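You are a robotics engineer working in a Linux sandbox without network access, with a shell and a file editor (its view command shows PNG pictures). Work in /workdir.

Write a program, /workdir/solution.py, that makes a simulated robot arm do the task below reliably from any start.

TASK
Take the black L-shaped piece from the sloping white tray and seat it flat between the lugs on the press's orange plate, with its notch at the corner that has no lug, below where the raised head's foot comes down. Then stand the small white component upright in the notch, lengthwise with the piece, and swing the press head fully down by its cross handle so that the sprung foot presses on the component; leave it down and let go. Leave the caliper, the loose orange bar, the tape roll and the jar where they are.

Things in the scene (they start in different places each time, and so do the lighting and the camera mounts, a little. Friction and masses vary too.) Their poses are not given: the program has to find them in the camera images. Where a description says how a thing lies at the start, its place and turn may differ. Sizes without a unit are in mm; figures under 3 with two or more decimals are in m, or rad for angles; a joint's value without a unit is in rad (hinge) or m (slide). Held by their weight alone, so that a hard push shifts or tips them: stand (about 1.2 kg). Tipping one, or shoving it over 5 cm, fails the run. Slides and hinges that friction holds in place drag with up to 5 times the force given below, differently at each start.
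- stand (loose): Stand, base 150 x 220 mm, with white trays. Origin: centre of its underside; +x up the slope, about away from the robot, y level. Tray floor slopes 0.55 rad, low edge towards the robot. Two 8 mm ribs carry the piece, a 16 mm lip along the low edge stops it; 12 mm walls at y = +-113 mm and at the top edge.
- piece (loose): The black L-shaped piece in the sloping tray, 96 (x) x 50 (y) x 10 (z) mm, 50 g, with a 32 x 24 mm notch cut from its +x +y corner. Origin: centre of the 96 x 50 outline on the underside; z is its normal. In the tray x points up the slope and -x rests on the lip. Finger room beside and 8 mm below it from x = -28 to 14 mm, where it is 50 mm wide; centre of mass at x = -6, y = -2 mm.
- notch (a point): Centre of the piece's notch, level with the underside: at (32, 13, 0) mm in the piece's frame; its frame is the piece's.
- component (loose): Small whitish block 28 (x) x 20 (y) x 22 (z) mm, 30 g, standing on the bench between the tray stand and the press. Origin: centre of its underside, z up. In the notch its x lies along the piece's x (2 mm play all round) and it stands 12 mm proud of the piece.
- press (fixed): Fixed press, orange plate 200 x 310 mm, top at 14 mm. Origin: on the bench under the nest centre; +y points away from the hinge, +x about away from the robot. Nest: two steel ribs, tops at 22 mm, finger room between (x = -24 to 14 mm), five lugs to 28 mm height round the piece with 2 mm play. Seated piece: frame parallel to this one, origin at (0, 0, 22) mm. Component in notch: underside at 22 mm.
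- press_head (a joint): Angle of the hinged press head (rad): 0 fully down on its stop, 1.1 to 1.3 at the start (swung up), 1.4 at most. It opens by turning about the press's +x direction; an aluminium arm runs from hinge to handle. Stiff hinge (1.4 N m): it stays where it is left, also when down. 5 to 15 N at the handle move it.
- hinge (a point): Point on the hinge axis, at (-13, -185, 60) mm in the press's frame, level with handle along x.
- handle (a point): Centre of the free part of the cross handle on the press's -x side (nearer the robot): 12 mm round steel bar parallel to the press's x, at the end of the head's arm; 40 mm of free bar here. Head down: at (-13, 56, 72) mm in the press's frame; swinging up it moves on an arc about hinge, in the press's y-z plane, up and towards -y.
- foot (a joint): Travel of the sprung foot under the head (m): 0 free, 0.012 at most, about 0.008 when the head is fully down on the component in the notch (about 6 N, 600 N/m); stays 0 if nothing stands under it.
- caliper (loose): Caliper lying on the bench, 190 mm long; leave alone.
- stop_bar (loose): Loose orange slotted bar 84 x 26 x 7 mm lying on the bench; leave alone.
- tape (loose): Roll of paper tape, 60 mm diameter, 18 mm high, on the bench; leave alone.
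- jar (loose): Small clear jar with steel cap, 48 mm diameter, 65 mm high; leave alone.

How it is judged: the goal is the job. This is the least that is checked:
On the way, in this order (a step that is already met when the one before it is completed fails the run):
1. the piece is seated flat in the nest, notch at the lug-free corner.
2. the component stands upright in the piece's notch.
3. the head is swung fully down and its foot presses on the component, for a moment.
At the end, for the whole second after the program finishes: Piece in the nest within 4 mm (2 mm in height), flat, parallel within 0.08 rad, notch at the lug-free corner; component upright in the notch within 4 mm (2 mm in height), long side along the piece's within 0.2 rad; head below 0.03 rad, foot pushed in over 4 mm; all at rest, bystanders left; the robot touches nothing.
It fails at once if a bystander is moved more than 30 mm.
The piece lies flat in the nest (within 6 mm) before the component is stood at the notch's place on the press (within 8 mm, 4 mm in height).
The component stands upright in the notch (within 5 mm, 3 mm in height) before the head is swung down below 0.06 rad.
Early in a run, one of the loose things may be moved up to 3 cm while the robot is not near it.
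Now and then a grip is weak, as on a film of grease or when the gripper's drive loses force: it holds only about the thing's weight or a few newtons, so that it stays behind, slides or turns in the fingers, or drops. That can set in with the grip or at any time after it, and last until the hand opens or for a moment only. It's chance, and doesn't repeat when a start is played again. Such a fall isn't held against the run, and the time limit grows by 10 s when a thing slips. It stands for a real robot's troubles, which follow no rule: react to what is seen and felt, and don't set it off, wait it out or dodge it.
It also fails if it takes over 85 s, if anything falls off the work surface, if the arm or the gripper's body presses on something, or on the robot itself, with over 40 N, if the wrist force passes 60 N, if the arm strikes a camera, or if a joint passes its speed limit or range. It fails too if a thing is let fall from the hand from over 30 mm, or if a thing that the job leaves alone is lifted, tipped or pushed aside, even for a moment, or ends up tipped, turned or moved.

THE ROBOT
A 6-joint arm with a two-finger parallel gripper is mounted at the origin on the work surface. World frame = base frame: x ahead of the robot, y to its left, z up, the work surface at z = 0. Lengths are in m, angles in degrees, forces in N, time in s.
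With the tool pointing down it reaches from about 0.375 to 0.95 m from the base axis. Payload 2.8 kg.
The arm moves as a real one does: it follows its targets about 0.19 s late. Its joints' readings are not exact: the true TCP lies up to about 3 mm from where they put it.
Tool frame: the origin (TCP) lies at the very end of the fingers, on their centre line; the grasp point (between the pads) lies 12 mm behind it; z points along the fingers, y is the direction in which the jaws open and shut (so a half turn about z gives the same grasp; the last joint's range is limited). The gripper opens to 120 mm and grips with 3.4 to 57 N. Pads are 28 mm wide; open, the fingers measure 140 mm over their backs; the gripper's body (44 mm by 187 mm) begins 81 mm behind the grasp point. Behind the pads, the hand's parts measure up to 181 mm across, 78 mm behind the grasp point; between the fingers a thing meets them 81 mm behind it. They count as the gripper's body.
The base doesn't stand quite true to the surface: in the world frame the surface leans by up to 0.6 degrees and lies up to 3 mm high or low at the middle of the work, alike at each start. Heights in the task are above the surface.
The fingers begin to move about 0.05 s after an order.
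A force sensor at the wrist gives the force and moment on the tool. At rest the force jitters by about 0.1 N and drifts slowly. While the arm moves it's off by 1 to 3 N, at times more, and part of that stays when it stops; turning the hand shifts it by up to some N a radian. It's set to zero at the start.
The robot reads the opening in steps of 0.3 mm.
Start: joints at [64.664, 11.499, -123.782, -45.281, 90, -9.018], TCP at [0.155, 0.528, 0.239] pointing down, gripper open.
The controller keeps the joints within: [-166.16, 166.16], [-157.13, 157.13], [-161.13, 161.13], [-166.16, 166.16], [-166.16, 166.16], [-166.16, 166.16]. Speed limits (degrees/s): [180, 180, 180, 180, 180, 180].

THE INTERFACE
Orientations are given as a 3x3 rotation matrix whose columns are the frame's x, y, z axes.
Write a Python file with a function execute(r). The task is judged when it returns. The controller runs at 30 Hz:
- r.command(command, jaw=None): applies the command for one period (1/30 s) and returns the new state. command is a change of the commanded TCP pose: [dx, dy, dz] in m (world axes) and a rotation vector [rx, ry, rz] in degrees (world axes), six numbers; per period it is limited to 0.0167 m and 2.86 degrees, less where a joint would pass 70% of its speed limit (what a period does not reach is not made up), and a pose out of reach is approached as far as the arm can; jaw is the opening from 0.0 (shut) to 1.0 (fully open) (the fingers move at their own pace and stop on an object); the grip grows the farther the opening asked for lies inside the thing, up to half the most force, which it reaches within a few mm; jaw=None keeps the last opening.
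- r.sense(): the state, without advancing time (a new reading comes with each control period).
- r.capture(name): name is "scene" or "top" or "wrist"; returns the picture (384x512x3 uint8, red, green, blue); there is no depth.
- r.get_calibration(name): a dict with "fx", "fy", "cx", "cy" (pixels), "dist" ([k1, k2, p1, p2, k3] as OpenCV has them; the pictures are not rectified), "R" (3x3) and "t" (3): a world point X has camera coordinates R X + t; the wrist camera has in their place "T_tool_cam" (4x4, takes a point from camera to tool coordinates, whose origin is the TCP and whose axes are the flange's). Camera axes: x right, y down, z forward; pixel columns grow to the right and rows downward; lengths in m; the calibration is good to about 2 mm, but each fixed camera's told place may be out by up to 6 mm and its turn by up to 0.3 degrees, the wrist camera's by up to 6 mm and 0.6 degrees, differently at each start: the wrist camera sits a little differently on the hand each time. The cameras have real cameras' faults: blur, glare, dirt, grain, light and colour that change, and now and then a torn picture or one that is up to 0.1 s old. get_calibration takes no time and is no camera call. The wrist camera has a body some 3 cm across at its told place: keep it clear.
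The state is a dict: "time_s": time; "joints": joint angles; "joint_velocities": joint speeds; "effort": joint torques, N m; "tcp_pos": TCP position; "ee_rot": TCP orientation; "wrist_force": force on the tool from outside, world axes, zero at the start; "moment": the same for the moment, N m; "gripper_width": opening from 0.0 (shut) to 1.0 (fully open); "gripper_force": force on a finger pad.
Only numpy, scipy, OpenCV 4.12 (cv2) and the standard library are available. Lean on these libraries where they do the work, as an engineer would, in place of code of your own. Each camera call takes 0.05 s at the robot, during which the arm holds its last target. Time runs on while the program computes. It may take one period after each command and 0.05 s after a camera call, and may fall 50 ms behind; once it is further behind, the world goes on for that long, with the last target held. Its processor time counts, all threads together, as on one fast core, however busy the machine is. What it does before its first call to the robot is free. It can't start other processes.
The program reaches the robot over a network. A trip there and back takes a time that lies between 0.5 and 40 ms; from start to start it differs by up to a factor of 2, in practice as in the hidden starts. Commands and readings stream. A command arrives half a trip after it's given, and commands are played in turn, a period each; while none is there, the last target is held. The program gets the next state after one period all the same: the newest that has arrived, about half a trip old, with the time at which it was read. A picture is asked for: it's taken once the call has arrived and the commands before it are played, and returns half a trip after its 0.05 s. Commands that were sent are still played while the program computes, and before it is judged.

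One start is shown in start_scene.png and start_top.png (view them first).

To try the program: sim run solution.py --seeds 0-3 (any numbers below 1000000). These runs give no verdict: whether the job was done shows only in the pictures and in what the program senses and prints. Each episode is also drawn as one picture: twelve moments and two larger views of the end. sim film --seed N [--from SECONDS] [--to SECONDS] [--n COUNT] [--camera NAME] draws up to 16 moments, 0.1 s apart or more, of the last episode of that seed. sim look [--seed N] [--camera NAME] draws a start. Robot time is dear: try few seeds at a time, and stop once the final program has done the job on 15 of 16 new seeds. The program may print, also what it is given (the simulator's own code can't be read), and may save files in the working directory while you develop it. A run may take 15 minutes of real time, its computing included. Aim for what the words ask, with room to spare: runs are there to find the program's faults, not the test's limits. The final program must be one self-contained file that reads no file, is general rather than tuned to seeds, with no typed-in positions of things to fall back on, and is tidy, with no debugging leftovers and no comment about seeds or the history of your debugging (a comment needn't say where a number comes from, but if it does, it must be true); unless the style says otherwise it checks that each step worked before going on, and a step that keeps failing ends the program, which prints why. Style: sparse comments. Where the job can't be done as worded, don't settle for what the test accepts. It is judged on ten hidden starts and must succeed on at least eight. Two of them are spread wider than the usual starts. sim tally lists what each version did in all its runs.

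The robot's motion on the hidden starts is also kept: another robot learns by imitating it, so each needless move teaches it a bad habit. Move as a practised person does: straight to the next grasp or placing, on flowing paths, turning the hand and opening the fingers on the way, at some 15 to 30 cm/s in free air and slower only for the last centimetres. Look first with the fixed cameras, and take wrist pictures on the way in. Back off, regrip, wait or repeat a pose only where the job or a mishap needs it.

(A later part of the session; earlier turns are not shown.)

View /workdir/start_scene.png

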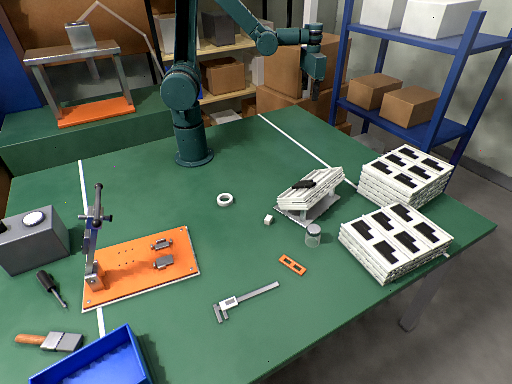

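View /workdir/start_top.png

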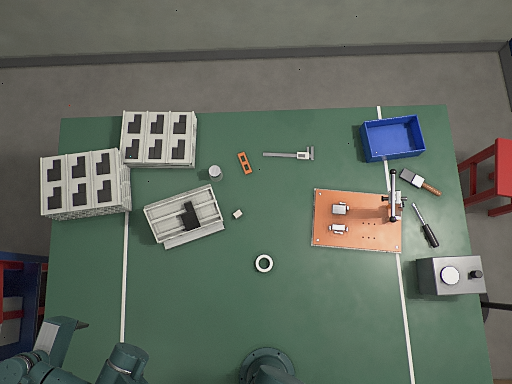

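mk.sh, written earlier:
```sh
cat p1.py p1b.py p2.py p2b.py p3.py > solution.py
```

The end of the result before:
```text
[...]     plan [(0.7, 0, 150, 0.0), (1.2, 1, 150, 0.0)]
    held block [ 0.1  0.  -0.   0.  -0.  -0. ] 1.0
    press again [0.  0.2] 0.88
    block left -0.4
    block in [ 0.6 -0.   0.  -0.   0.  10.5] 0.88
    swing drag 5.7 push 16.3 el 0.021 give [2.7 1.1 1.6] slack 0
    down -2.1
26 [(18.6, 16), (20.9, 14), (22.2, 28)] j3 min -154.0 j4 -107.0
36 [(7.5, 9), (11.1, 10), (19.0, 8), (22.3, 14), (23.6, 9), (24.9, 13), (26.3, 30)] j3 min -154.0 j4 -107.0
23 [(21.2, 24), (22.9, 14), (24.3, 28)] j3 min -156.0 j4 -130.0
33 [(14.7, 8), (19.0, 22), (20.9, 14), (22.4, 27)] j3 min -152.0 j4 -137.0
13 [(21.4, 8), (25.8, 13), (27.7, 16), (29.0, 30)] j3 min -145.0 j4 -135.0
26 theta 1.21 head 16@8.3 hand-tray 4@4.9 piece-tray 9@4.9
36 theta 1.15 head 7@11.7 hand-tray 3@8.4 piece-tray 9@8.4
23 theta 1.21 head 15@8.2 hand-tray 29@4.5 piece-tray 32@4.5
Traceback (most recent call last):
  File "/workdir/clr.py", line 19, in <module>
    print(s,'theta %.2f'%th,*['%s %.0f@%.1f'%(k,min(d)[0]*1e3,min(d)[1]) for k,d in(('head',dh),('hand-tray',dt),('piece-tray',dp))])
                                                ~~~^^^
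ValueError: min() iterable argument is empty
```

```bash
cd /workdir; cat > t.py <<'E'
from off import *
for s in (26,36,23,33,13):
    log,pics,fits,cal=pickle.load(open(f'd/r{s}.pkl','rb'))
    C=np.array([.155,.528,.239])+np.cumsum([l[0][:3] for l in log],0);M=np.array([l[2]['tcp_pos'] for l in log]);t=np.array([l[2]['time_s'] for l in log]);F=np.array([l[2]['wrist_force'] for l in log]);G=np.array([l[2]['gripper_force'] for l in log])
    for nm in('see_nest','see_notch'):
        t0=pics[[f for f in fits if f[1]==nm][0][0]][2]['time_s'];i=np.searchsorted(t,t0+.1);print(s,nm,'t %.1f'%t0)
        for k in range(i+14,i+56,4): print('   ',(M[k]-C[k])*1e3,'%.1f'%(M[k,2]*1e3),F[k],round(G[k]))
E
python3 t.py; python3 show.py 23:0,1,2 33:0,1,2 13:1,2,3 36:4,5,6
```

View /workdir/a.png

```text
26 see_nest t 6.0
    [ 0.8 13.3 12.5] 49.2 [ 0.1 -0.2 -0.4] 28
    [-1.4  3.7  6.2] 40.3 [-1.3 -0.1 -0.2] 28
    [-2.8  1.7  2.3] 34.3 [-0.5  0.8 -1.2] 28
    [-0.9  0.5  3. ] 32.8 [ 0.4 -0.2 -0. ] 28
    [-0.7  0.3  2.9] 30.6 [1.  0.5 0.5] 28
    [-0.6  0.1  2.3] 28.4 [-0.1 -0.   0.3] 28
    [-0.7  0.   1.4] 26.4 [0.  0.1 0.1] 28
    [-0.3 -0.3  1.5] 25.5 [-0.4  0.3  2.4] 28
    [ 0.2 -0.6 -1. ] 25.0 [-1.5  1.1  6.5] 28
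    [-0.3 -0.2 -1.7] 24.3 [0.2 0.8 0. ] 0
    [ 0.1 -1.1 -8.3] 24.7 [0.8 0.2 0.1] 0
26 see_notch t 12.6
    [-0.2  3.8  4.7] 54.2 [0.7 0.5 0.2] 28
    [-1.7  1.3  1.5] 48.8 [-0.6  1.3  4. ] 28
    [-2.4  0.3 -6. ] 46.6 [ 0.2 -0.  -0.3] 28
    [-3.1 -0.6 -6.4] 47.0 [0.2 0.5 1.1] 28
    [-1.4 -1.4  0.6] 50.6 [ 0.2 -0.3  0.8] 28
    [-1.1 -1.5  2.7] 50.6 [0.2 0.  0.4] 28
    [-0.2 -2.   5.3] 51.0 [-0.2  0.3  0.3] 28
    [-1.  -1.7  4. ] 47.6 [-0.6 -0.   0.2] 28
    [-0.8 -1.4  3.4] 44.9 [0.6 0.8 0.5] 28
    [-0.7 -0.6  2.7] 42.3 [0.5 0.5 0.1] 28
    [-0.6 -0.2  1.5] 40.1 [-0.2  0.1  0.3] 28
36 see_nest t 9.4
    [ 2.3 12.1 12.5] 49.3 [-0.3 -0.5  0.7] 28
    [0.5 3.  6.6] 40.9 [ 0.6 -0.2 -0.7] 28
    [0.1 0.4 3.6] 35.7 [-0.2 -0.2 -0.1] 28
    [ 0.4 -0.1  3.3] 33.3 [-0.2  0.3 -0.2] 28
    [ 0.5 -0.2  3.3] 31.1 [-0.   0.5  0. ] 28
    [ 0.5 -0.4  2.7] 29.0 [-0.   0.3  0.2] 28
    [ 0.3 -0.4  1.8] 27.0 [-0.2  0.4  0.6] 28
    [ 0.3 -0.4  1.6] 25.7 [0.2 0.6 0.3] 28
    [ 0.5 -0.5 -0.7] 24.9 [-1.9  1.1  5.7] 28
    [ 0.5 -0.5 -1.4] 24.2 [-0.2  0.2  0.3] 0
    [-0.2 -0.2 -3.3] 24.0 [-0.5  0.5  0.5] 0
36 see_notch t 16.7
    [-1.9  4.8  4.1] 53.7 [-0.7 -0.4  0.3] 28
    [-3.1  1.7  1.8] 49.3 [-0.6  0.5  0.4] 28
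    [-1.1  0.4 -1.2] 48.5 [-2.   0.7  5.1] 29
    [-2.1 -0.6 -7.1] 47.7 [0.3 0.6 0.8] 28
    [-1.8 -1.2 -1.3] 50.0 [1.6 0.4 1. ] 28
    [-1.7 -1.3  1.8] 50.9 [-0.7  0.6 -0.3] 28
    [-0.1 -1.9  4.7] 51.6 [-0.3  0.4 -0. ] 28
    [-0.9 -1.7  3.6] 48.4 [-0.2  0.7 -0.3] 28
    [-0.7 -1.   3.2] 45.9 [0.1 0.5 0.4] 28
    [-0.6 -0.4  2.9] 43.4 [0.6 0.7 0.1] 28
    [-0.5 -0.1  2. ] 41.2 [-0.4  0.4  0.2] 28
23 see_nest t 6.5
    [ 0.7 12.7 11.9] 43.1 [ 0.2 -0.3  0.2] 29
    [-0.3  3.3  6.3] 35.0 [ 0.2 -0.3 -0.1] 28
    [-0.9  0.9  3.1] 29.7 [ 0.1 -0.4 -0.1] 29
    [-0.6  0.2  2.9] 27.3 [ 0.2  0.1 -0.6] 29
    [-0.4  0.   2.9] 25.2 [ 0.6 -0.1 -0. ] 28
    [ 0.6 -0.7 -1.5] 24.0 [-1.4  0.5  6.6] 28
    [  0.7  -1.7 -11.5] 23.6 [-1.  -0.6  5.4] 29
    [  0.5  -9.8 -21.8] 27.6 [-0.1  0.1 -2.7] 29
    [  1.2 -24.5 -12.3] 41.3 [ 0.9 -1.8  0.1] 29
    [  1.2 -22.2  -2.1] 50.2 [-0.9  0.2  1.2] 28
    [-0.9 -7.4 -1.8] 50.4 [-0.2 -0.6  0.4] 29
23 see_notch t 14.6
    [-0.7  4.6  6. ] 55.8 [-0.7 -0.9  0.1] 28
    [-1.6  1.5  2.7] 50.4 [ 0.5 -0.4  0.3] 28
    [-1.   0.6 -1.2] 48.3 [-2.1  0.4  7.1] 29
    [-2.3 -0.3 -7.8] 47.0 [ 0.2 -0.4  1.3] 28
    [-0.9 -2.  -0.6] 50.7 [ 0.  -0.2  1.2] 28
    [-0.9 -2.2  2.5] 51.7 [-0.1 -0.  -0.1] 28
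    [-0.9 -1.8  4.2] 51.3 [-0.6 -0.   0.1] 28
    [-1.4 -0.4  3.1] 48.1 [ 0.5 -0.7  0.8] 28
    [-0.9 -0.1  2.9] 45.7 [-0.  -0.6 -0.2] 28
    [-0.6  0.   2.8] 43.5 [-0.6 -0.3  0.2] 28
    [-0.5  0.1  2. ] 41.3 [-0.1 -0.6  0.1] 28
33 see_nest t 6.4
    [-0.6 11.2 12.6] 43.9 [ 1.8 -0.1 -1.1] 6
    [-1.9  3.3  5.1] 33.9 [-0.3 -0.7 -0.7] 6
    [-1.9  1.2  2.2] 28.9 [0.7 0.4 0.1] 6
    [-1.   0.4  2.3] 26.9 [-0.1  0.3  0.1] 6
    [-0.7  0.2  2.5] 25.0 [ 0.2  0.7 -0.2] 6
    [-0.5  0.   2.1] 23.0 [0.1 0.2 0.8] 6
    [-0.3 -0.1  1.5] 21.3 [0.  0.9 0.9] 6
    [-0.4 -0.1  1.2] 19.9 [0.4 0.2 1.1] 6
    [-0.4 -0.1  1.2] 18.8 [0.1 0.7 0.7] 6
    [-0.4 -0.1  1.1] 17.7 [0.  0.4 0.9] 6
    [-0.5 -0.2  0.7] 16.6 [0.  0.5 0.8] 6
33 see_notch t 13.1
    [-0.7  3.4  4.7] 54.1 [-0.9  0.3  0.2] 28
    [-1.8  1.1  1.6] 48.8 [0.5 0.  0.1] 28
    [-1.6  0.7  1.3] 46.4 [-0.1  0.4 -0.1] 28
    [-1.   0.3  2. ] 45.0 [0.2 0.4 0. ] 28
    [-0.7  0.1  2.3] 43.2 [0.3 0.3 0. ] 28
    [-0.6 -0.   1.9] 41.2 [0.3 0.3 0.1] 28
    [-0.6 -0.1  1.2] 39.4 [0.1 0.2 0.1] 28
    [ 0.4 -0.4 -0.6] 39.3 [-0.8  0.5  5.3] 29
    [-0.1 -0.2 -1.7] 38.2 [0.3 1.3 1. ] 0
    [ 0.5 -2.3 -4.8] 38.7 [ 1.3 -0.1  1.3] 0
    [  1.3 -11.2 -19. ] 39.9 [ 0.1  0.1 -0.7] 0
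13 see_nest t 6.2
    [ 1.1 13.8 12.7] 44.0 [ 2.2 -0.2  0.1] 28
    [-0.4  3.5  6.8] 35.6 [-0.2 -0.1 -0.7] 29
    [-1.1  0.6  3.2] 29.9 [ 0.9 -0.8  0.1] 28
    [-0.5  0.1  3.1] 27.6 [0.6 0.6 0.1] 28
    [-0.5 -0.1  3.1] 25.5 [0.3 0.3 0. ] 28
    [-0.4 -0.2  2.5] 23.3 [0.4 0.4 0.4] 28
    [-0.6 -0.2  1.5] 21.3 [0.4 0.1 0.1] 28
    [-0.4 -0.3  1.4] 20.1 [0.2 0.8 1.5] 28
    [ 0.5 -0.6 -0.6] 19.8 [-0.3  1.   4.6] 28
    [ 0.3 -0.6 -1.4] 19.0 [0.8 0.1 1.3] 0
    [ 0.2 -0.5 -1.4] 19.0 [0.2 0.6 0.5] 0
13 see_notch t 19.6
    [-3.8  4.8  3.1] 52.7 [0.6 0.5 0.2] 28
    [-2.4  0.9  2.2] 49.7 [0.3 0.6 0.3] 28
    [-1.4  0.3  2.4] 47.7 [1.2 0.5 0.3] 28
    [-0.9  0.1  2.7] 45.9 [0.8 0.4 0.3] 28
    [-0.7  0.   2.8] 43.9 [0.1 0.1 0.2] 28
    [-0.6 -0.1  2.4] 41.8 [0.5 0.6 0.4] 28
    [-0.6 -0.1  1.5] 39.8 [ 0.7  0.4 -0. ] 28
    [-0.4 -0.2  1.5] 38.8 [0.1 1.  1.9] 29
    [ 0.6 -0.4 -0.6] 38.8 [-0.2  1.   5.3] 29
    [ 0.3 -0.4 -1.5] 37.9 [0.8 0.2 0.2] 0
    [ 0.1 -2.2 -5.1] 37.8 [ 0.6  0.3 -0.1] 0
```

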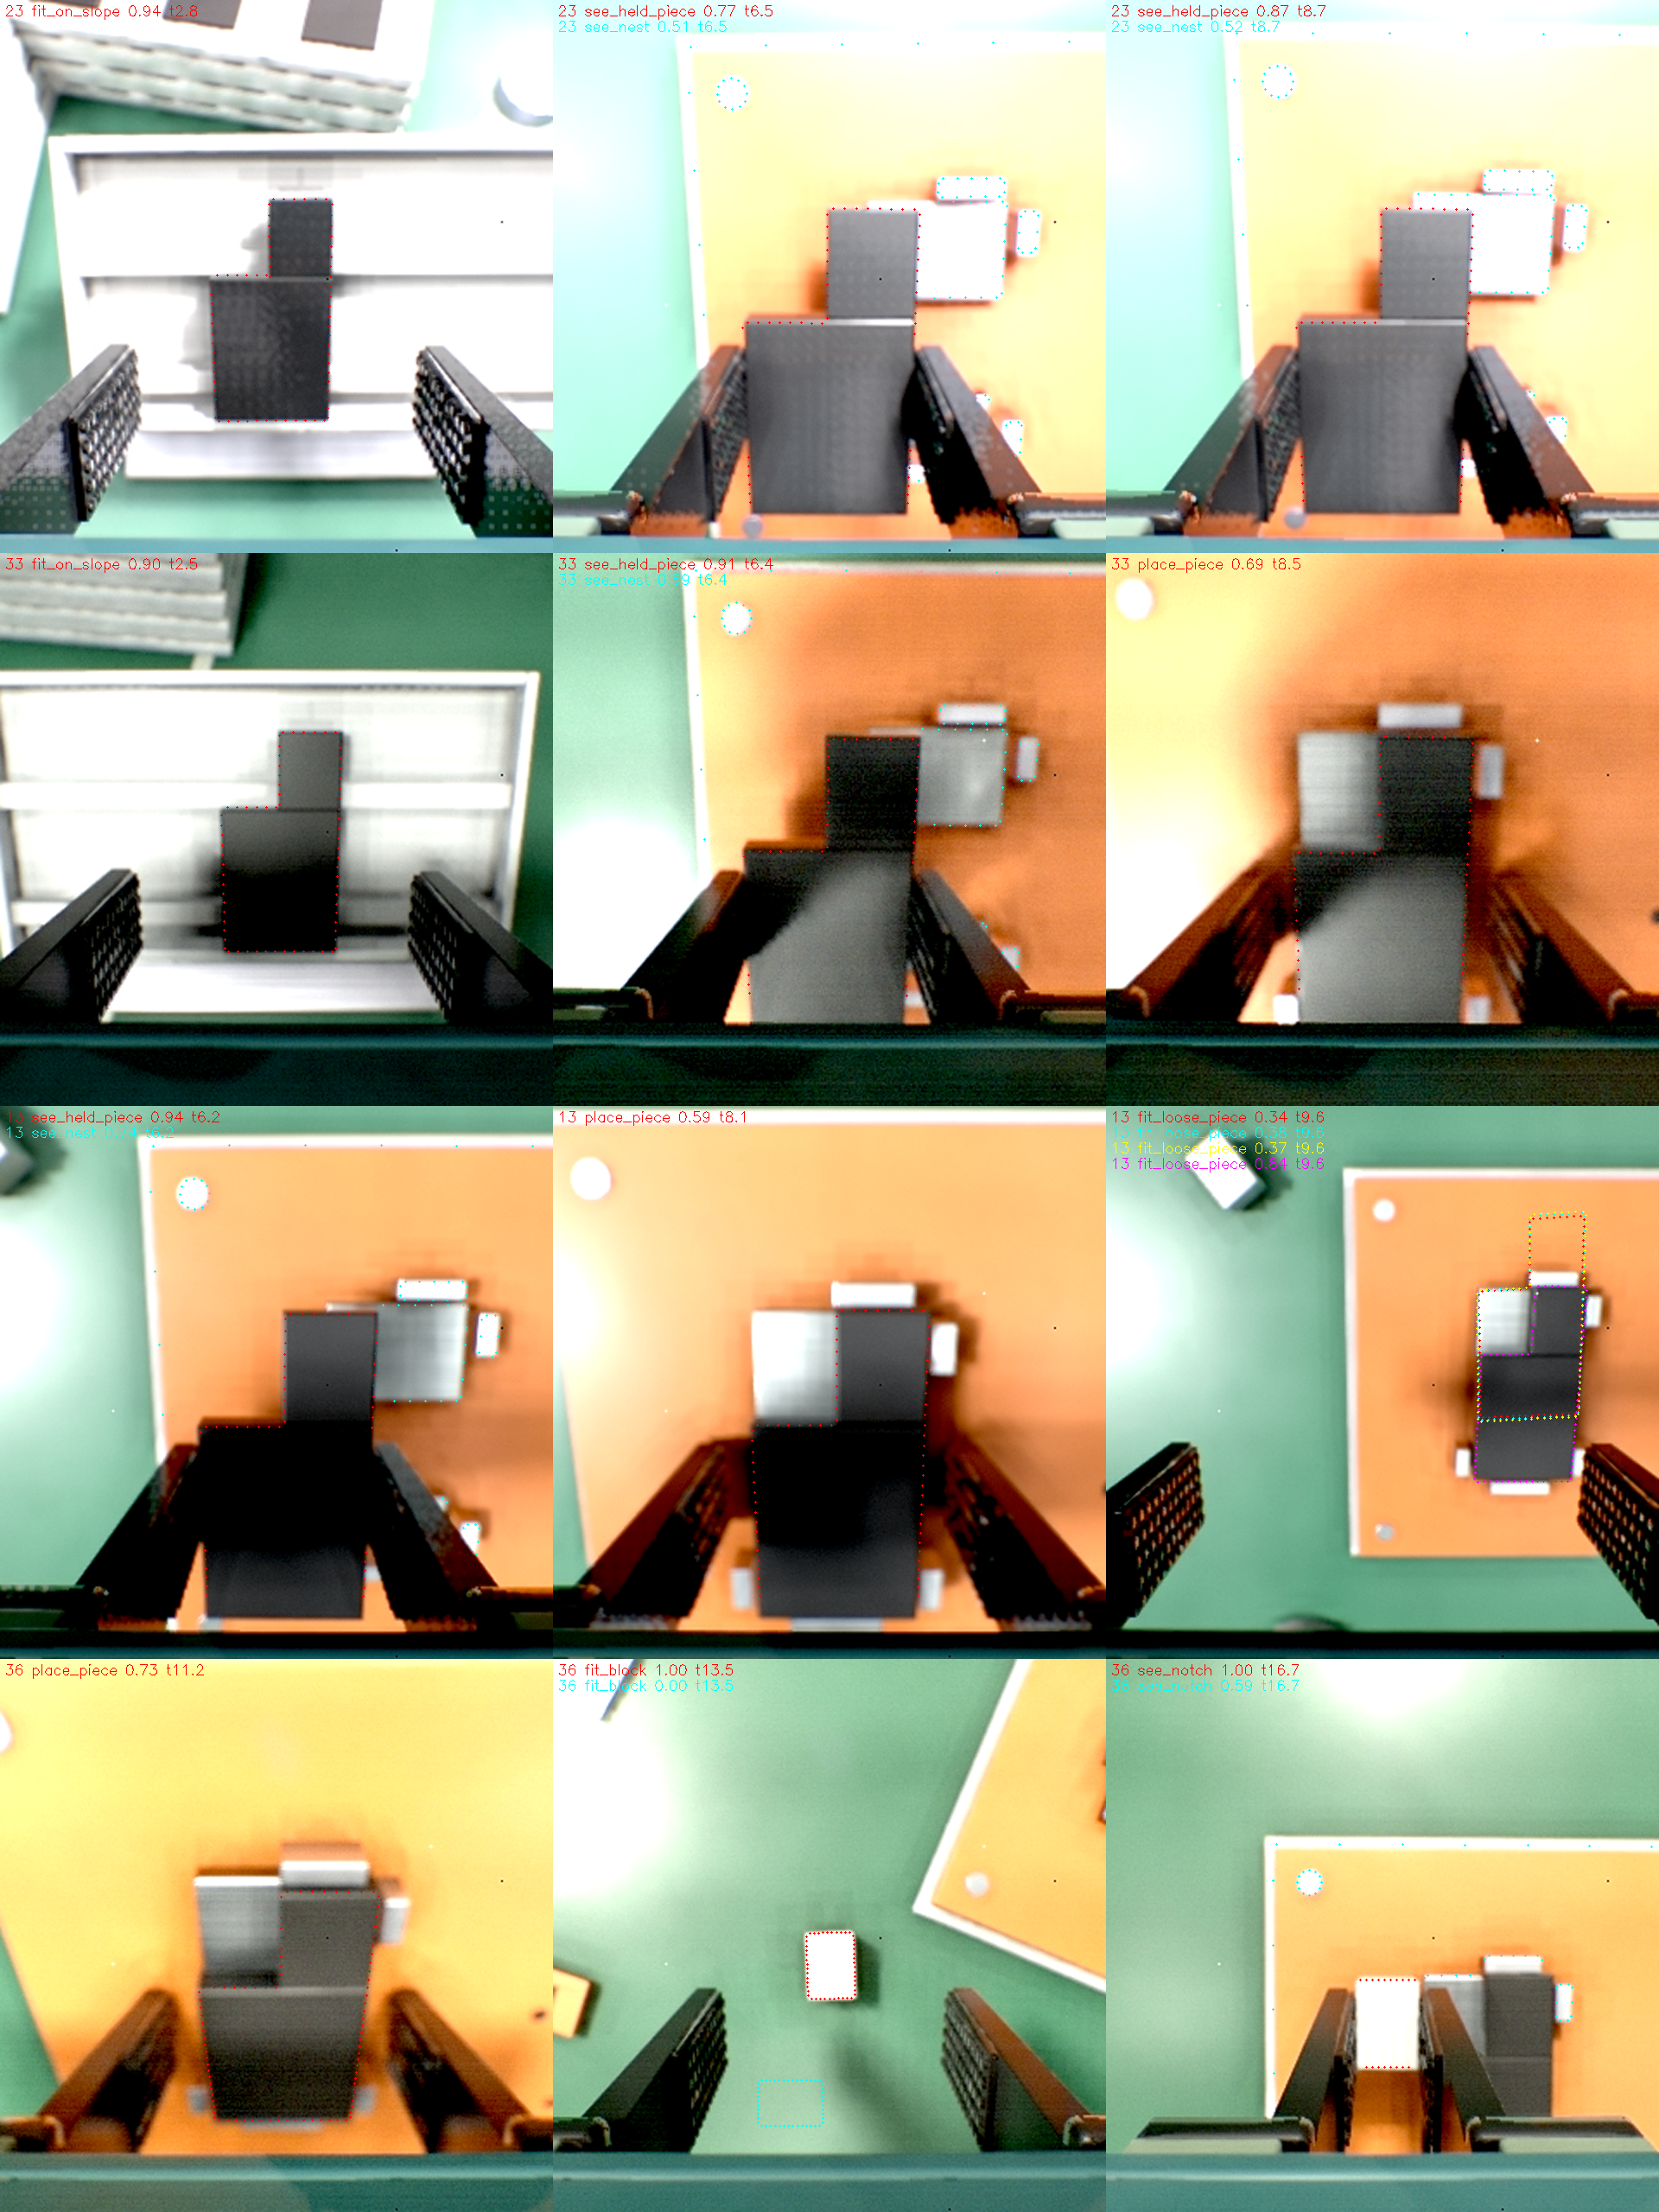

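```bash
cd /workdir; python3 - <<'E'
from ed import rep
rep('p3.py',
("    def lower(","            left = self.tool"),'''    def lower(self, goal, beyond):
        """Creep down to a goal until the hand feels support. Returns the height left over."""
        rest = self.force(4)
        aside = self.target[:3, 3] - goal[:3, 3]
        top = height = aside[2]
        for _ in range(250):
            height = max(height - (CREEP if height > MM else TOUCH) * DT, -beyond)
            pose = shifted(goal, [*aside[:2] * np.clip((height - 2 * MM) / top, 0, 1), height])
            self.step(pose)
''',
"np.clip((height - 2 * MM) / top, 0, 1)","np.clip(height / top, 0, 1) ** 1.5",
"np.full(150, 0.5)","np.ones(150)",
"""        via = [arm.target[:3, 3] + 85 * MM * self.piece[:3, 2], self.press[:3, 3] + self.on_press(0, 125, 130)]
""","""        lift = arm.target[:3, 3] + 60 * MM * self.piece[:3, 2]
        via = [lift, lift + 40 * MM * UP, self.press[:3, 3] + self.on_press(0, 140, 100)]
""",
"""        spread = [2 * MM, 0.3 * MM, 0.4 * MM, 0.003, 0.015, 0.003]
""","""        doubt = 3 if self.disturbed else 1
        spread = [2 * MM, 0.3 * MM, 0.5 * MM * doubt, 0.003, 0.015 * doubt, 0.003]
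""",
"tilt = 0.06 if on_nest or in_tray else 0.004","tilt = 0.06 if in_tray else 0.025 if on_nest else 0.004",
"""        shifts = grid(16 * MM, 16 * MM, 2 * MM).reshape(-1, 3)
        start = start @ frame(*shifts[contrast_at(view, start, PRESS_EDGES[::2], shifts).argmax()])
""","""        start = slide(view, start, PRESS_EDGES[::2], 16 * MM, 16 * MM, 2 * MM)
""",
"""        start = level(self.press)
        start = slide(view, start,""","""        start = slide(view, level(self.press),""",
"    def is_seated(",'''    def see_piece_in_nest(self, view):
        start = slide(view, self.press @ SEAT, PIECE_NEUTRAL, 24 * MM, 14 * MM, 2 * MM)
        spread = [1.5 * MM, 1.5 * MM, MM, 0.01, 0.01, 0.02]
        return fit([view], start, piece_top_edges, spread, (4, 3, 2))

    def is_seated(''',
("        spread = [1.5 * MM, 1.5 * MM, MM, 0.01, 0.01, 0.02]\n        seen, quality",'        print("seated"'),"        seen, quality = self.see_piece_in_nest(self.wrist_view())\n",
"quality < 0.6 or not self.is_seated(seen)","quality < 0.4 or not self.is_seated(seen)",
("        if self.over_press(ground):","        print(\"refound\""),'''        piece, quality = best(self.fit_loose_piece(view, T, (6, 3, 2)) for T in starts)
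        if self.over_press(ground):
            nested, nested_quality = self.see_piece_in_nest(view)
            if nested_quality > max(quality - 0.08, 0.65) and self.is_seated(nested):
                self.piece = self.between_lugs(nested)
                return True
            piece, quality = best([(piece, quality), self.fit_loose_piece(view, nested, (6, 3, 2))])
''',
("        seated = quality > 0.7","    # ------------------------------------------------------------ component"),'''        self.piece = piece
        return False

''',
("    def see_notch(","    @staticmethod\n    def stands_in"),'''    def see_held_block(self, view):
        """Follow the block if it has clearly slid in the fingers."""
        turn = frame(yaw=self.across)
        expected = view.tool @ self.held @ inv(turn)
        spread = [0.2 * MM, 3 * MM] if self.across else [3 * MM, 0.2 * MM]
        block, quality = fit([view], expected, block_top_edges,
                             spread + [0.3 * MM] + [0.002] * 3, (8, 3, 2))
        print("held block", offset(expected, block)[:2] / MM, round(quality, 2))
        if quality > 0.6 and norm(offset(expected, block)[:2]) > 1.8 * MM:
            self.held = inv(view.tool) @ block @ turn
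        return block

    def see_notch(self, view):
        view.hide(self.see_held_block(view), cuboid(-14, 14, -10, 10, 0, 22))
        view.hide(self.piece, np.vstack([raised(PIECE, 0), PIECE_TOP]), 2)
        spread = [2 * MM, 2 * MM, 0.2 * MM, 1e-6, 1e-6, 0.002]
        press, quality = fit([view], self.press, lambda eye: PRESS_EDGES, spread, (5, 3, 2))
        print("press again", offset(self.press, press)[:2] / MM, round(quality, 2))
        return press @ inv(self.press) @ self.piece @ NOTCH, quality

''',
("        hover = shifted(self.piece @ NOTCH","            left = arm.lower(goal, 4 * MM)\n            print(\"block"),'''        notch = self.piece @ NOTCH
        hover = shifted(notch @ turn @ inv(self.held), self.on_press(2, 25, 22))
        here = arm.target[:3, 3]
        if self.over_press(self.block):
            via = [here + 30 * MM * UP]
        else:
            via = [here + 70 * MM * UP, hover[:3, 3] + self.on_press(0, 50, 15)]
        arm.move(hover, via, end_speed=0.0 if self.across else 0.05, turn=(0.15, 0.9))
        if self.across:
            # A quarter turn changes the arm's error, so the notch has to be found anew.
            arm.settle()
            notch = self.look(self.see_notch, "the notch", 0.4, notch)
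        else:
            self.see_held_block(self.wrist_view())
        # Enter on a slant from the notch's open corner, wider if it catches on the piece.
        for wide in (0, 1.3):
            goal = shifted(notch @ turn @ inv(self.held), self.on_press(wide, wide + 0.3, 0))
            entry = shifted(goal, self.on_press(3 + wide, 1.5 + wide, 14))
            arm.reach(entry, [entry[:3, 3] + 7 * MM * UP], 0.08, CREEP)
''',
)
rep('p2b.py',"def rectify(",'''def slide(view, T, edges, half_x, half_y, step):
    """The pose, shifted in its own x-y plane to where its edges show best."""
    shifts = grid(half_x, half_y, step).reshape(-1, 3)
    return T @ frame(*shifts[contrast_at(view, T, edges, shifts).argmax()])


def rectify(''',
"""    shifts = grid(9 * MM, 9 * MM, MM).reshape(-1, 3)
    start = hand @ frame(*shifts[contrast_at(view, hand, FINGER_EDGES, shifts).argmax()])
""","""    start = slide(view, inv(told), FINGER_EDGES, 9 * MM, 9 * MM, MM)
""","    hand = inv(told)\n","",
("    shifts = grid(0, 70","\n\ndef find_piece"),"    return slide(view, piece, tray_edges(None), 0, 70 * MM, 2 * MM)\n")
E
sh mk.sh
cat > plan.py <<'E'
from off import *
import io,contextlib,os,sys
def fixed(img,c):
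    T=np.eye(4);T[:3,:3]=c['R'];T[:3,3]=c['t'];return View(img,c,inv(T))
if not os.path.exists('d/lay.pkl'):
    L=[]
    for s in range(42):
        d=pickle.load(open(f'd/s{s}.pkl','rb'));top=fixed(d['top'][0],d['ctop']);sc=fixed(d['scene'][0],d['cscene'])
        P,_=find_press(top,sc);pc,_,tr=find_piece(top);L.append((P,pc,tr,find_blocks(top,sc,tr,P)[0]))
    pickle.dump(L,open('d/lay.pkl','wb'))
L=pickle.load(open('d/lay.pkl','rb'));rng=np.random.default_rng(0)
while len(L)<90:
    P=frame(rng.uniform(.35,.65),rng.uniform(-.32,-.06),0,rng.uniform(-.26,.26));tr=frame(rng.uniform(.32,.64),rng.uniform(.17,.45),.092,rng.uniform(-.1,.65),.55)
    b=frame(rng.uniform(.38,.75),rng.uniform(-.1,.2),0,rng.uniform(-1.57,1.57))
    if inside(level(tr),TRAY,b[:3,3],.045) or inside(P,PLATE,b[:3,3],.035) or offset(P,b)[1]<.1 or offset(P,tr)[1]<.27 or min(norm(T[:2,3]) for T in(P,tr,b))<.385: continue
    L.append((P,tr@frame(0,rng.uniform(-.04,.04)),tr,b))
def ik(T):
    z=T[:3,2];W=T[:3,3]-.24*z;q1=np.arctan2(W[1],W[0])-np.arcsin(.086/norm(W[:2]));e=np.array([np.cos(q1),np.sin(q1),0]);n=np.array([-e[1],e[0],0])
    o,u=e@z,z[2];d=np.array([-u,o])/np.hypot(o,u);w=np.array([e@W,W[2]-.33])-.2*d;b=elbow_bend(T)
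    q2=np.arctan2(w[0],w[1])-np.arctan2(.369*np.sin(b),.419+.369*np.cos(b));q4=np.arctan2(d[0],d[1])-q2-b
    D=d[0]*e+d[1]*UP;return np.degrees([q1,q2,-b,q4,np.arccos(-n@z),np.arctan2(T[:3,1]@D*-1,T[:3,0]@D)*-1])
body=np.array([(x,y,z) for x in(-22,22) for y in range(-94,95,12) for z in range(-180,-89,15)]+[(66+x,y,-163+z) for x in(-15,15) for y in(-15,15) for z in(-15,15)]+[(40*np.cos(a),40*np.sin(a),z) for a in np.arange(0,6.3,.8) for z in(-190,-235,-280)])*MM
def boxd(P,c,h): return norm(np.maximum(abs(P-np.array(c)*MM)-np.array(h)*MM,0),axis=-1).min()
class R:
    def __init__(s): s.T=START.copy();s.w=.12;s.rec=[];s.obj=0;s.ph=''
    def get_calibration(s,n): pass
    def sense(s): return dict(tcp_pos=s.T[:3,3].copy(),ee_rot=s.T[:3,:3].copy(),wrist_force=np.zeros(3),gripper_width=s.w/.12,gripper_force=28,joint_velocities=np.zeros(6))
    def command(s,c,jaw):
        s.T[:3,3]+=c[:3];s.T[:3,:3]=Rotation.from_rotvec(c[3:],degrees=True).as_matrix()@s.T[:3,:3]
        if jaw is not None: s.w=jaw*.12
        s.rec.append((s.ph,s.T.copy(),s.w));return s.sense()
S.clutter_beside=lambda *a:0
for k,(P,pc,tr,b) in enumerate(L):
    r=R();j=Job(r);j.press,j.piece,j.tray,j.block,j.top,j.last_view,j.elevation=P,pc,tr,b.copy(),None,None,1.1+HANDLE_DOWN;a=j.arm
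    j.look=lambda m,what,*x:{'the piece':pc,'the nest':P,'the component':b,'the notch':P@SEAT@NOTCH,'the handle':handle_at(P,j.elevation)}[what]
    j.wrist_view=lambda:None;j.see_piece_in_nest=lambda v:(P@SEAT,1);j.see_held_block=lambda v:0;j.fit_block=lambda v,T:(T,1)
    def grip(w): r.w=w;a.state=r.sense();a.held_width=w
    a.grip=grip;lo=a.lower;a.lower=lambda g,x:lo(g,0)
    with contextlib.redirect_stdout(io.StringIO()):
        r.ph='pp';j.pick_piece();held=j.held;r.ph='lp';j.place_piece();r.ph='pb';j.pick_block();r.ph='lb';j.place_block();r.ph='h';j.swing=lambda x:1;j.let_go_and_check=lambda x:1;j.lower_head()
    H=P@frame(.032,-.185,.06,roll=1.1);dh=[];dt=[];dp=[];hh=handle_at(P,j.elevation)[:3,3]
    for ph,T,w in r.rec[::2]:
        fg=np.array([(x,sg*y,z) for x in(-14,14) for sg in(1,-1) for y in(w/2e-3,w/2e-3+10) for z in range(-90,1,15)])*MM;A=apply(T,np.vstack([body,fg]))
        if not(ph=='h' and norm(T[:3,3]-hh)<.04):
            Q=apply(inv(H),A);dh.append((min(boxd(Q,(0,198,-8),(9,9,16)),boxd(Q,(0,200,14),(21,23,22)),boxd(Q,(0,241,12),(82,10,10)),boxd(Q,(0,110,5),(13,110,14))),ph))
        if norm(T[:3,3]-pc[:3,3])>.045:
            dt.append((boxd(apply(inv(tr),A),(9,0,-20),(64,117,26)),ph))
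            if ph=='lp': dt.append((boxd(apply(inv(tr)@T@held,PIECE_NEUTRAL[::3,:3]*[1,1,0]),(9,0,-20),(64,117,26)),'piece'))
    Q=np.array([ik(T) for _,T,_ in r.rec]);V=abs(np.diff(Q,axis=0)).max(0)*30
    bad=min(dh)[0]<.008 or min(dt)[0]<.012 or Q[:,2].min()<-158.5 or Q[:,3].min()<-160 or V.max()>118 or abs(Q[:,5]).max()>160
    if bad or k<2: print(k,'head %.0f %s tray %.0f %s'%(min(dh)[0]*1e3,min(dh)[1],min(dt)[0]*1e3,min(dt)[1]),'j3 %.0f %s j4 %.0f j6 %.0f'%(Q[:,2].min(),r.rec[Q[:,2].argmin()][0],Q[:,3].min(),abs(Q[:,5]).max()),'v',V.round(),r.rec[abs(np.diff(Q,axis=0)).max(1).argmax()][0],'across',round(j.across,1),'lean %.0f'%(hand_angles(inv(held))[1]/DEG),'press',P[:2,3]*1e3,'T %.1f'%(len(Q)/30))
E
time python3 plan.py
```

```text
0 head 3 pb tray 29 lp j3 -147 lp j4 -131 j6 26 v [40. 62. 42. 83. 25. 63.] h across 0.0 lean -0 press [ 500.5 -123.3] T 12.8
1 head 6 pb tray 32 pb j3 -148 pp j4 -130 j6 52 v [35. 45. 27. 78. 20. 73.] lp across 0.0 lean -0 press [571.1 -88.4] T 13.5
2 head 4 lb tray 39 lp j3 -147 pp j4 -132 j6 36 v [38. 51. 28. 76. 20. 30.] lp across 0.0 lean -0 press [ 547.5 -194.2] T 13.1
3 head 4 lb tray 42 lp j3 -149 lp j4 -134 j6 40 v [35. 68. 30. 84. 20. 29.] pp across 0.0 lean -0 press [ 480.1 -130.7] T 12.8
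4 head 4 pb tray 5 lp j3 -155 pp j4 -146 j6 40 v [41. 62. 36. 98. 20. 79.] lp across 0.0 lean -0 press [ 565.2 -150.6] T 13.3
5 head 4 lb tray 28 pb j3 -144 pp j4 -126 j6 46 v [33. 55. 28. 68. 21. 31.] pp across 0.0 lean -0 press [ 507.1 -233.6] T 13.8
6 head 4 lb tray 44 lp j3 -154 lp j4 -143 j6 66 v [45. 65. 38. 80. 28. 46.] pp across 0.0 lean -0 press [ 527.4 -187.3] T 14.1
7 head 0 pb tray 46 pp j3 -156 lp j4 -141 j6 42 v [ 41.  97.  46. 113.  20.  46.] h across 0.0 lean 0 press [ 391.9 -158.1] T 13.4
8 head 4 lb tray 37 lp j3 -154 lp j4 -144 j6 38 v [ 40.  64.  36. 102.  22.  91.] pp across 0.0 lean -0 press [ 467.8 -210.1] T 13.5
9 head 4 lb tray 29 pb j3 -152 lp j4 -139 j6 69 v [37. 59. 30. 86. 22. 93.] pb across 0.0 lean -0 press [ 459.2 -273.2] T 15.0
10 head 4 lb tray 44 lp j3 -155 pp j4 -149 j6 44 v [47. 65. 37. 97. 25. 85.] lp across 0.0 lean -0 press [ 524.7 -209.8] T 13.9
11 head 0 pb tray 45 lp j3 -157 lp j4 -116 j6 72 v [44. 73. 36. 82. 23. 86.] lb across 0.0 lean -16 press [ 419.  -237.8] T 15.3
12 head 3 pb tray 42 lp j3 -152 lp j4 -133 j6 61 v [42. 70. 35. 89. 30. 81.] h across 0.0 lean -0 press [ 467.4 -132.9] T 14.2
13 head 4 lb tray 40 lp j3 -146 pp j4 -134 j6 38 v [38. 60. 34. 78. 23. 47.] pp across 0.0 lean -0 press [ 575.6 -106.3] T 13.2
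14 head 0 pb tray 17 lp j3 -152 pp j4 -117 j6 55 v [36. 52. 47. 87. 28. 52.] lp across 0.0 lean -16 press [ 555.4 -133.8] T 13.2
15 head 1 pb tray 43 pp j3 -148 lp j4 -130 j6 58 v [36. 74. 39. 91. 19. 53.] h across 0.0 lean -0 press [466.9 -85.7] T 13.2
16 head 4 lb tray 21 pb j3 -156 lp j4 -146 j6 40 v [ 48.  93.  39. 144.  31.  97.] pb across 0.0 lean -0 press [ 479.7 -122.3] T 13.5
17 head 0 lp tray 32 lp j3 -155 lp j4 -118 j6 27 v [ 40.  81.  43. 102.  17.  31.] h across 0.0 lean -20 press [ 428.9 -138.5] T 12.9
18 head 4 lb tray 46 lp j3 -155 lp j4 -137 j6 95 v [42. 68. 31. 84. 26. 53.] h across 0.0 lean -0 press [ 422.6 -257. ] T 15.1
19 head 4 pb tray 40 lp j3 -152 lp j4 -133 j6 54 v [44. 58. 29. 73. 32. 77.] lb across 0.0 lean -0 press [ 506.7 -182.6] T 14.4
20 head 4 lb tray 40 lp j3 -153 pp j4 -144 j6 41 v [41. 62. 36. 98. 20. 57.] pp across 0.0 lean 0 press [ 504.1 -184.2] T 12.7
21 head 3 pb tray 34 piece j3 -148 pp j4 -131 j6 123 v [35. 44. 50. 86. 18. 64.] lp across 1.6 lean 0 press [ 502.7 -114.4] T 14.8
22 head 4 lb tray 39 lp j3 -146 pp j4 -134 j6 36 v [36. 54. 30. 87. 20. 82.] pp across 0.0 lean -0 press [ 540.5 -155. ] T 13.0
23 head 2 pb tray 48 pp j3 -155 h j4 -127 j6 41 v [ 38.  96.  40. 113.  20.  37.] h across 0.0 lean -0 press [ 385.4 -174.9] T 13.5
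24 head 4 lb tray 22 pb j3 -157 lp j4 -147 j6 44 v [44. 69. 38. 90. 23. 56.] pp across 0.0 lean -0 press [ 488.6 -252.8] T 14.5
25 head 4 lb tray 41 lp j3 -157 lp j4 -143 j6 68 v [ 41.  86.  36. 104.  21.  84.] h across 0.0 lean 0 press [ 421.3 -133.1] T 14.0
26 head 4 lb tray 12 lp j3 -154 lp j4 -108 j6 33 v [37. 50. 58. 84. 28. 71.] pb across 0.0 lean -28 press [ 577.8 -193.6] T 13.4
27 head 4 pb tray 41 lp j3 -152 lp j4 -134 j6 120 v [37. 50. 35. 72. 21. 65.] pp across 1.6 lean -0 press [ 430.2 -140.4] T 15.6
28 head 4 lb tray 22 lp j3 -141 lp j4 -124 j6 82 v [38. 46. 26. 65. 31. 82.] pb across 0.0 lean -0 press [ 612. -135.] T 14.8
29 head 4 lb tray 47 lp j3 -155 pp j4 -144 j6 72 v [37. 76. 33. 94. 19. 85.] h across 0.0 lean -0 press [ 433.9 -175.7] T 14.2
30 head 4 lb tray 44 lp j3 -156 lp j4 -142 j6 78 v [44. 62. 35. 78. 30. 84.] pb across 0.0 lean -0 press [ 505.2 -219.7] T 15.2
31 head 4 pb tray 41 lp j3 -153 lp j4 -136 j6 75 v [ 38.  80.  39. 100.  19.  88.] h across 0.0 lean -0 press [ 421.5 -170.1] T 14.5
32 head 1 pb tray 29 pb j3 -148 lp j4 -128 j6 38 v [33. 74. 45. 90. 20. 32.] h across 0.0 lean 0 press [ 446. -165.] T 13.9
33 head 4 lb tray 44 lp j3 -152 lp j4 -134 j6 38 v [43. 61. 31. 76. 29. 40.] h across 0.0 lean -0 press [ 500.4 -161.2] T 13.5
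34 head 4 lb tray 46 lp j3 -156 lp j4 -145 j6 84 v [ 43.  74.  40. 104.  21.  45.] pp across 0.0 lean 0 press [ 442.1 -201.6] T 14.6
35 head 4 lb tray 41 lp j3 -153 lp j4 -103 j6 70 v [35. 55. 48. 75. 31. 78.] lb across 0.0 lean -24 press [ 526.  -171.8] T 14.0
36 head 4 lb tray 4 lp j3 -154 lp j4 -106 j6 68 v [37. 63. 49. 83. 29. 76.] h across 0.0 lean -24 press [ 499.6 -119.5] T 13.9
37 head 4 lb tray 43 lp j3 -147 pb j4 -130 j6 28 v [34. 52. 31. 79. 18. 29.] pp across 0.0 lean -0 press [ 553.3 -201.1] T 13.7
38 head 0 pb tray 43 pp j3 -157 lp j4 -141 j6 67 v [39. 71. 29. 87. 21. 85.] pp across 0.0 lean -4 press [ 412.8 -261. ] T 14.7
39 head 2 pb tray 29 lp j3 -153 pp j4 -141 j6 37 v [36. 66. 44. 98. 18. 75.] lp across 0.0 lean 0 press [ 486.  -127.2] T 13.3
40 head 4 lb tray 33 lp j3 -150 pp j4 -137 j6 88 v [40. 55. 32. 81. 19. 55.] lp across 0.0 lean -0 press [ 521.9 -189.1] T 14.4
41 head 2 pb tray 46 lp j3 -151 lp j4 -133 j6 40 v [34. 74. 42. 89. 20. 32.] h across 0.0 lean 0 press [ 463.5 -114.4] T 13.0
42 head 4 lb tray 37 lp j3 -157 lp j4 -150 j6 24 v [ 44.  94.  48. 129.  25.  36.] pp across 0.0 lean -0 press [ 541.1 -249.9] T 14.4
43 head 4 lb tray 19 lp j3 -157 lp j4 -143 j6 50 v [51. 53. 38. 68. 34. 85.] lb across 0.0 lean 0 press [ 594.8 -319.3] T 15.2
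44 head 3 pb tray 29 lb j3 -157 lp j4 -131 j6 59 v [40. 81. 43. 86. 22. 39.] h across 0.0 lean -0 press [ 358.5 -287.7] T 16.4
45 head 2 pb tray 38 lp j3 -150 pp j4 -138 j6 34 v [36. 70. 46. 88. 18. 43.] h across 0.0 lean -0 press [ 457.3 -171.4] T 13.4
46 head 4 lb tray 13 lp j3 -151 pb j4 -127 j6 66 v [34. 46. 37. 94. 15. 59.] lp across 0.0 lean 0 press [ 599.8 -115.4] T 14.1
47 head 4 lb tray 39 lp j3 -157 lp j4 -123 j6 97 v [ 44.  96.  40. 113.  20.  53.] h across 0.0 lean -12 press [ 365.6 -214.8] T 15.5
48 head 2 pb tray 45 pp j3 -157 lp j4 -123 j6 97 v [ 39.  97.  39. 109.  30.  48.] h across 0.0 lean -0 press [ 381.6 -156.4] T 15.1
49 head 4 lb tray 40 pp j3 -146 lp j4 -128 j6 81 v [36. 66. 34. 85. 23. 52.] h across 0.0 lean -0 press [ 488. -123.] T 14.8
50 head 4 lb tray 39 lp j3 -147 lp j4 -138 j6 22 v [ 39.  79.  46. 115.  19.  41.] pp across 0.0 lean 0 press [ 617.  -106.2] T 13.1
51 head 4 lb tray 32 lp j3 -151 pp j4 -145 j6 39 v [43. 71. 40. 98. 22. 73.] pp across 0.0 lean -0 press [ 616.4 -261.3] T 14.2
52 head 4 lb tray 18 lp j3 -145 lp j4 -126 j6 50 v [43. 40. 43. 58. 30. 46.] lp across 0.0 lean -0 press [ 623.  -308.8] T 14.3
53 head 4 lb tray 40 lp j3 -135 pb j4 -115 j6 49 v [36. 45. 29. 62. 18. 64.] pb across 0.0 lean -0 press [ 582.7 -239.7] T 15.2
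54 head 2 pb tray 40 pp j3 -157 pp j4 -141 j6 57 v [39. 59. 36. 87. 24. 88.] lb across 0.0 lean -0 press [ 507.  -296.9] T 14.8
55 head 4 lb tray 33 lp j3 -142 lp j4 -117 j6 66 v [39. 47. 31. 59. 30. 91.] pb across 0.0 lean -0 press [ 551.8 -269.3] T 15.5
56 head 4 pb tray 42 lp j3 -157 lp j4 -134 j6 114 v [42. 58. 47. 69. 25. 85.] lb across 1.6 lean -0 press [ 368.9 -131.3] T 15.9
57 head 1 pb tray 38 lp j3 -157 lp j4 -133 j6 65 v [45. 73. 36. 75. 25. 50.] h across 0.0 lean -0 press [ 372.1 -301.7] T 14.9
58 head 4 lb tray 40 pp j3 -148 lp j4 -130 j6 38 v [32. 72. 30. 94. 20. 31.] pp across 0.0 lean -0 press [477.2 -65.3] T 12.8
59 head 1 lp tray 4 lp j3 -154 pp j4 -119 j6 118 v [35. 43. 54. 91. 18. 66.] lp across 1.6 lean -16 press [ 580.3 -171.6] T 15.2
60 head 4 lb tray 27 lp j3 -135 pp j4 -110 j6 64 v [35. 43. 24. 59. 27. 50.] lp across 0.0 lean 0 press [ 630.1 -142.1] T 14.0
61 head 0 lp tray 0 lp j3 -152 lp j4 -110 j6 71 v [34. 48. 50. 76. 29. 74.] lp across 0.0 lean -20 press [594.  -60.8] T 13.6
62 head 4 lb tray 45 pp j3 -155 pb j4 -135 j6 57 v [ 50.  64.  32.  86.  22. 101.] lb across 0.0 lean -0 press [ 434.  -270.4] T 14.4
63 head 7 lp tray 39 lp j3 -152 pb j4 -121 j6 82 v [33. 42. 40. 76. 12. 53.] lb across 0.0 lean -0 press [ 552.4 -225.7] T 14.9
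64 head 4 lb tray 37 lp j3 -157 lp j4 -127 j6 81 v [43. 60. 40. 97. 21. 85.] pp across 0.0 lean -12 press [ 517.1 -262.2] T 15.2
65 head 3 pb tray 45 pp j3 -143 pp j4 -123 j6 51 v [34. 54. 29. 65. 22. 80.] lb across 0.0 lean -0 press [ 522.3 -217.5] T 13.9
66 head 4 lb tray 38 lp j3 -141 pb j4 -119 j6 72 v [31. 41. 36. 65. 18. 69.] pb across 0.0 lean 0 press [ 620.3 -231.1] T 15.1
67 head 2 pb tray 33 pb j3 -154 lp j4 -141 j6 43 v [ 41.  94.  47. 120.  21.  53.] h across 0.0 lean -0 press [407.3 -66.4] T 13.6
68 head 3 pb tray 40 pp j3 -147 lp j4 -125 j6 58 v [33. 65. 36. 77. 21. 37.] pp across 0.0 lean 0 press [ 467.4 -198.6] T 14.7
69 head 4 lb tray 35 lp j3 -154 pb j4 -135 j6 37 v [ 40.  50.  65. 130.  20.  66.] pb across 0.0 lean -12 press [ 574.5 -297.5] T 13.7
70 head 3 pb tray 44 lp j3 -149 h j4 -122 j6 96 v [ 36.  83.  55. 106.  20.  79.] h across 0.0 lean -0 press [ 429.4 -104. ] T 15.2
71 head 4 lb tray 24 lp j3 -156 lp j4 -146 j6 38 v [50. 68. 40. 82. 31. 41.] pp across 0.0 lean -0 press [ 510.8 -145.3] T 13.4
72 head 4 lb tray 19 pb j3 -154 lp j4 -146 j6 30 v [ 42.  77.  41. 107.  20.  33.] pp across 0.0 lean -0 press [ 506.  -199.7] T 14.3
73 head 0 lp tray 14 lp j3 -155 lp j4 -114 j6 30 v [36. 45. 51. 78. 19. 73.] pb across 0.0 lean -20 press [ 602.4 -193.5] T 13.5
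74 head 4 lb tray 38 lp j3 -152 lp j4 -130 j6 59 v [37. 65. 36. 69. 22. 38.] h across 0.0 lean -0 press [ 407.5 -302.5] T 14.4
75 head 2 pb tray 44 lp j3 -152 lp j4 -138 j6 40 v [35. 72. 35. 92. 20. 86.] pp across 0.0 lean -0 press [ 456.6 -154.3] T 13.3
76 head 4 lb tray 40 pp j3 -157 pp j4 -144 j6 32 v [40. 64. 40. 99. 26. 33.] pp across 0.0 lean -0 press [ 632.5 -251.9] T 14.8
77 head 4 lb tray 40 pp j3 -148 lp j4 -133 j6 27 v [35. 55. 29. 74. 24. 35.] pp across 0.0 lean -0 press [ 522.3 -282.8] T 14.9
78 head 4 lb tray 21 lp j3 -143 pb j4 -118 j6 36 v [37. 42. 30. 57. 29. 41.] h across 0.0 lean -0 press [ 610.5 -237.8] T 14.9
79 head 3 pb tray 28 lp j3 -155 lp j4 -142 j6 44 v [47. 60. 39. 77. 30. 43.] h across 0.0 lean -0 press [ 484.4 -214.3] T 13.9
80 head 4 lb tray 37 lp j3 -149 lp j4 -121 j6 48 v [37. 70. 37. 81. 21. 33.] h across 0.0 lean -0 press [ 389.2 -298.2] T 15.4
81 head 0 pb tray 36 lp j3 -156 lp j4 -118 j6 22 v [ 42.  79.  38. 102.  16.  35.] h across 0.0 lean -16 press [445.2 -88.6] T 12.9
82 head 7 lp tray 18 lp j3 -150 lp j4 -139 j6 33 v [43. 49. 33. 68. 26. 42.] lp across 0.0 lean -0 press [ 550.8 -318.3] T 15.0
83 head 3 pb tray 34 pb j3 -154 lp j4 -133 j6 60 v [43. 47. 34. 59. 24. 88.] pb across 0.0 lean -0 press [ 419.3 -282.6] T 15.7
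84 head 4 lb tray 4 pb j3 -147 pp j4 -130 j6 78 v [35. 57. 46. 76. 18. 62.] lp across 0.0 lean -0 press [ 507.9 -199.3] T 15.6
85 head 4 lb tray 31 lp j3 -149 lp j4 -141 j6 80 v [41. 61. 36. 81. 22. 52.] pp across 0.0 lean -0 press [ 586.9 -271.3] T 14.8
86 head 4 lb tray 36 lp j3 -156 lp j4 -123 j6 66 v [45. 70. 38. 80. 32. 95.] lb across 0.0 lean -0 press [ 372.7 -317.6] T 16.0
87 head 2 pb tray 39 lp j3 -152 lp j4 -133 j6 67 v [38. 60. 49. 75. 26. 82.] lb across 0.0 lean -0 press [ 464.3 -256.7] T 15.1
88 head 4 lb tray 39 lp j3 -145 pp j4 -127 j6 63 v [36. 48. 25. 67. 21. 84.] pb across 0.0 lean 0 press [ 549.8 -262.7] T 14.9
89 head 7 lp tray 40 pp j3 -149 pb j4 -117 j6 32 v [36. 48. 39. 60. 15. 67.] pb across 0.0 lean -0 press [ 432.3 -123.5] T 13.5

real	0m16.566s
user	0m16.531s
sys	0m0.293s
```

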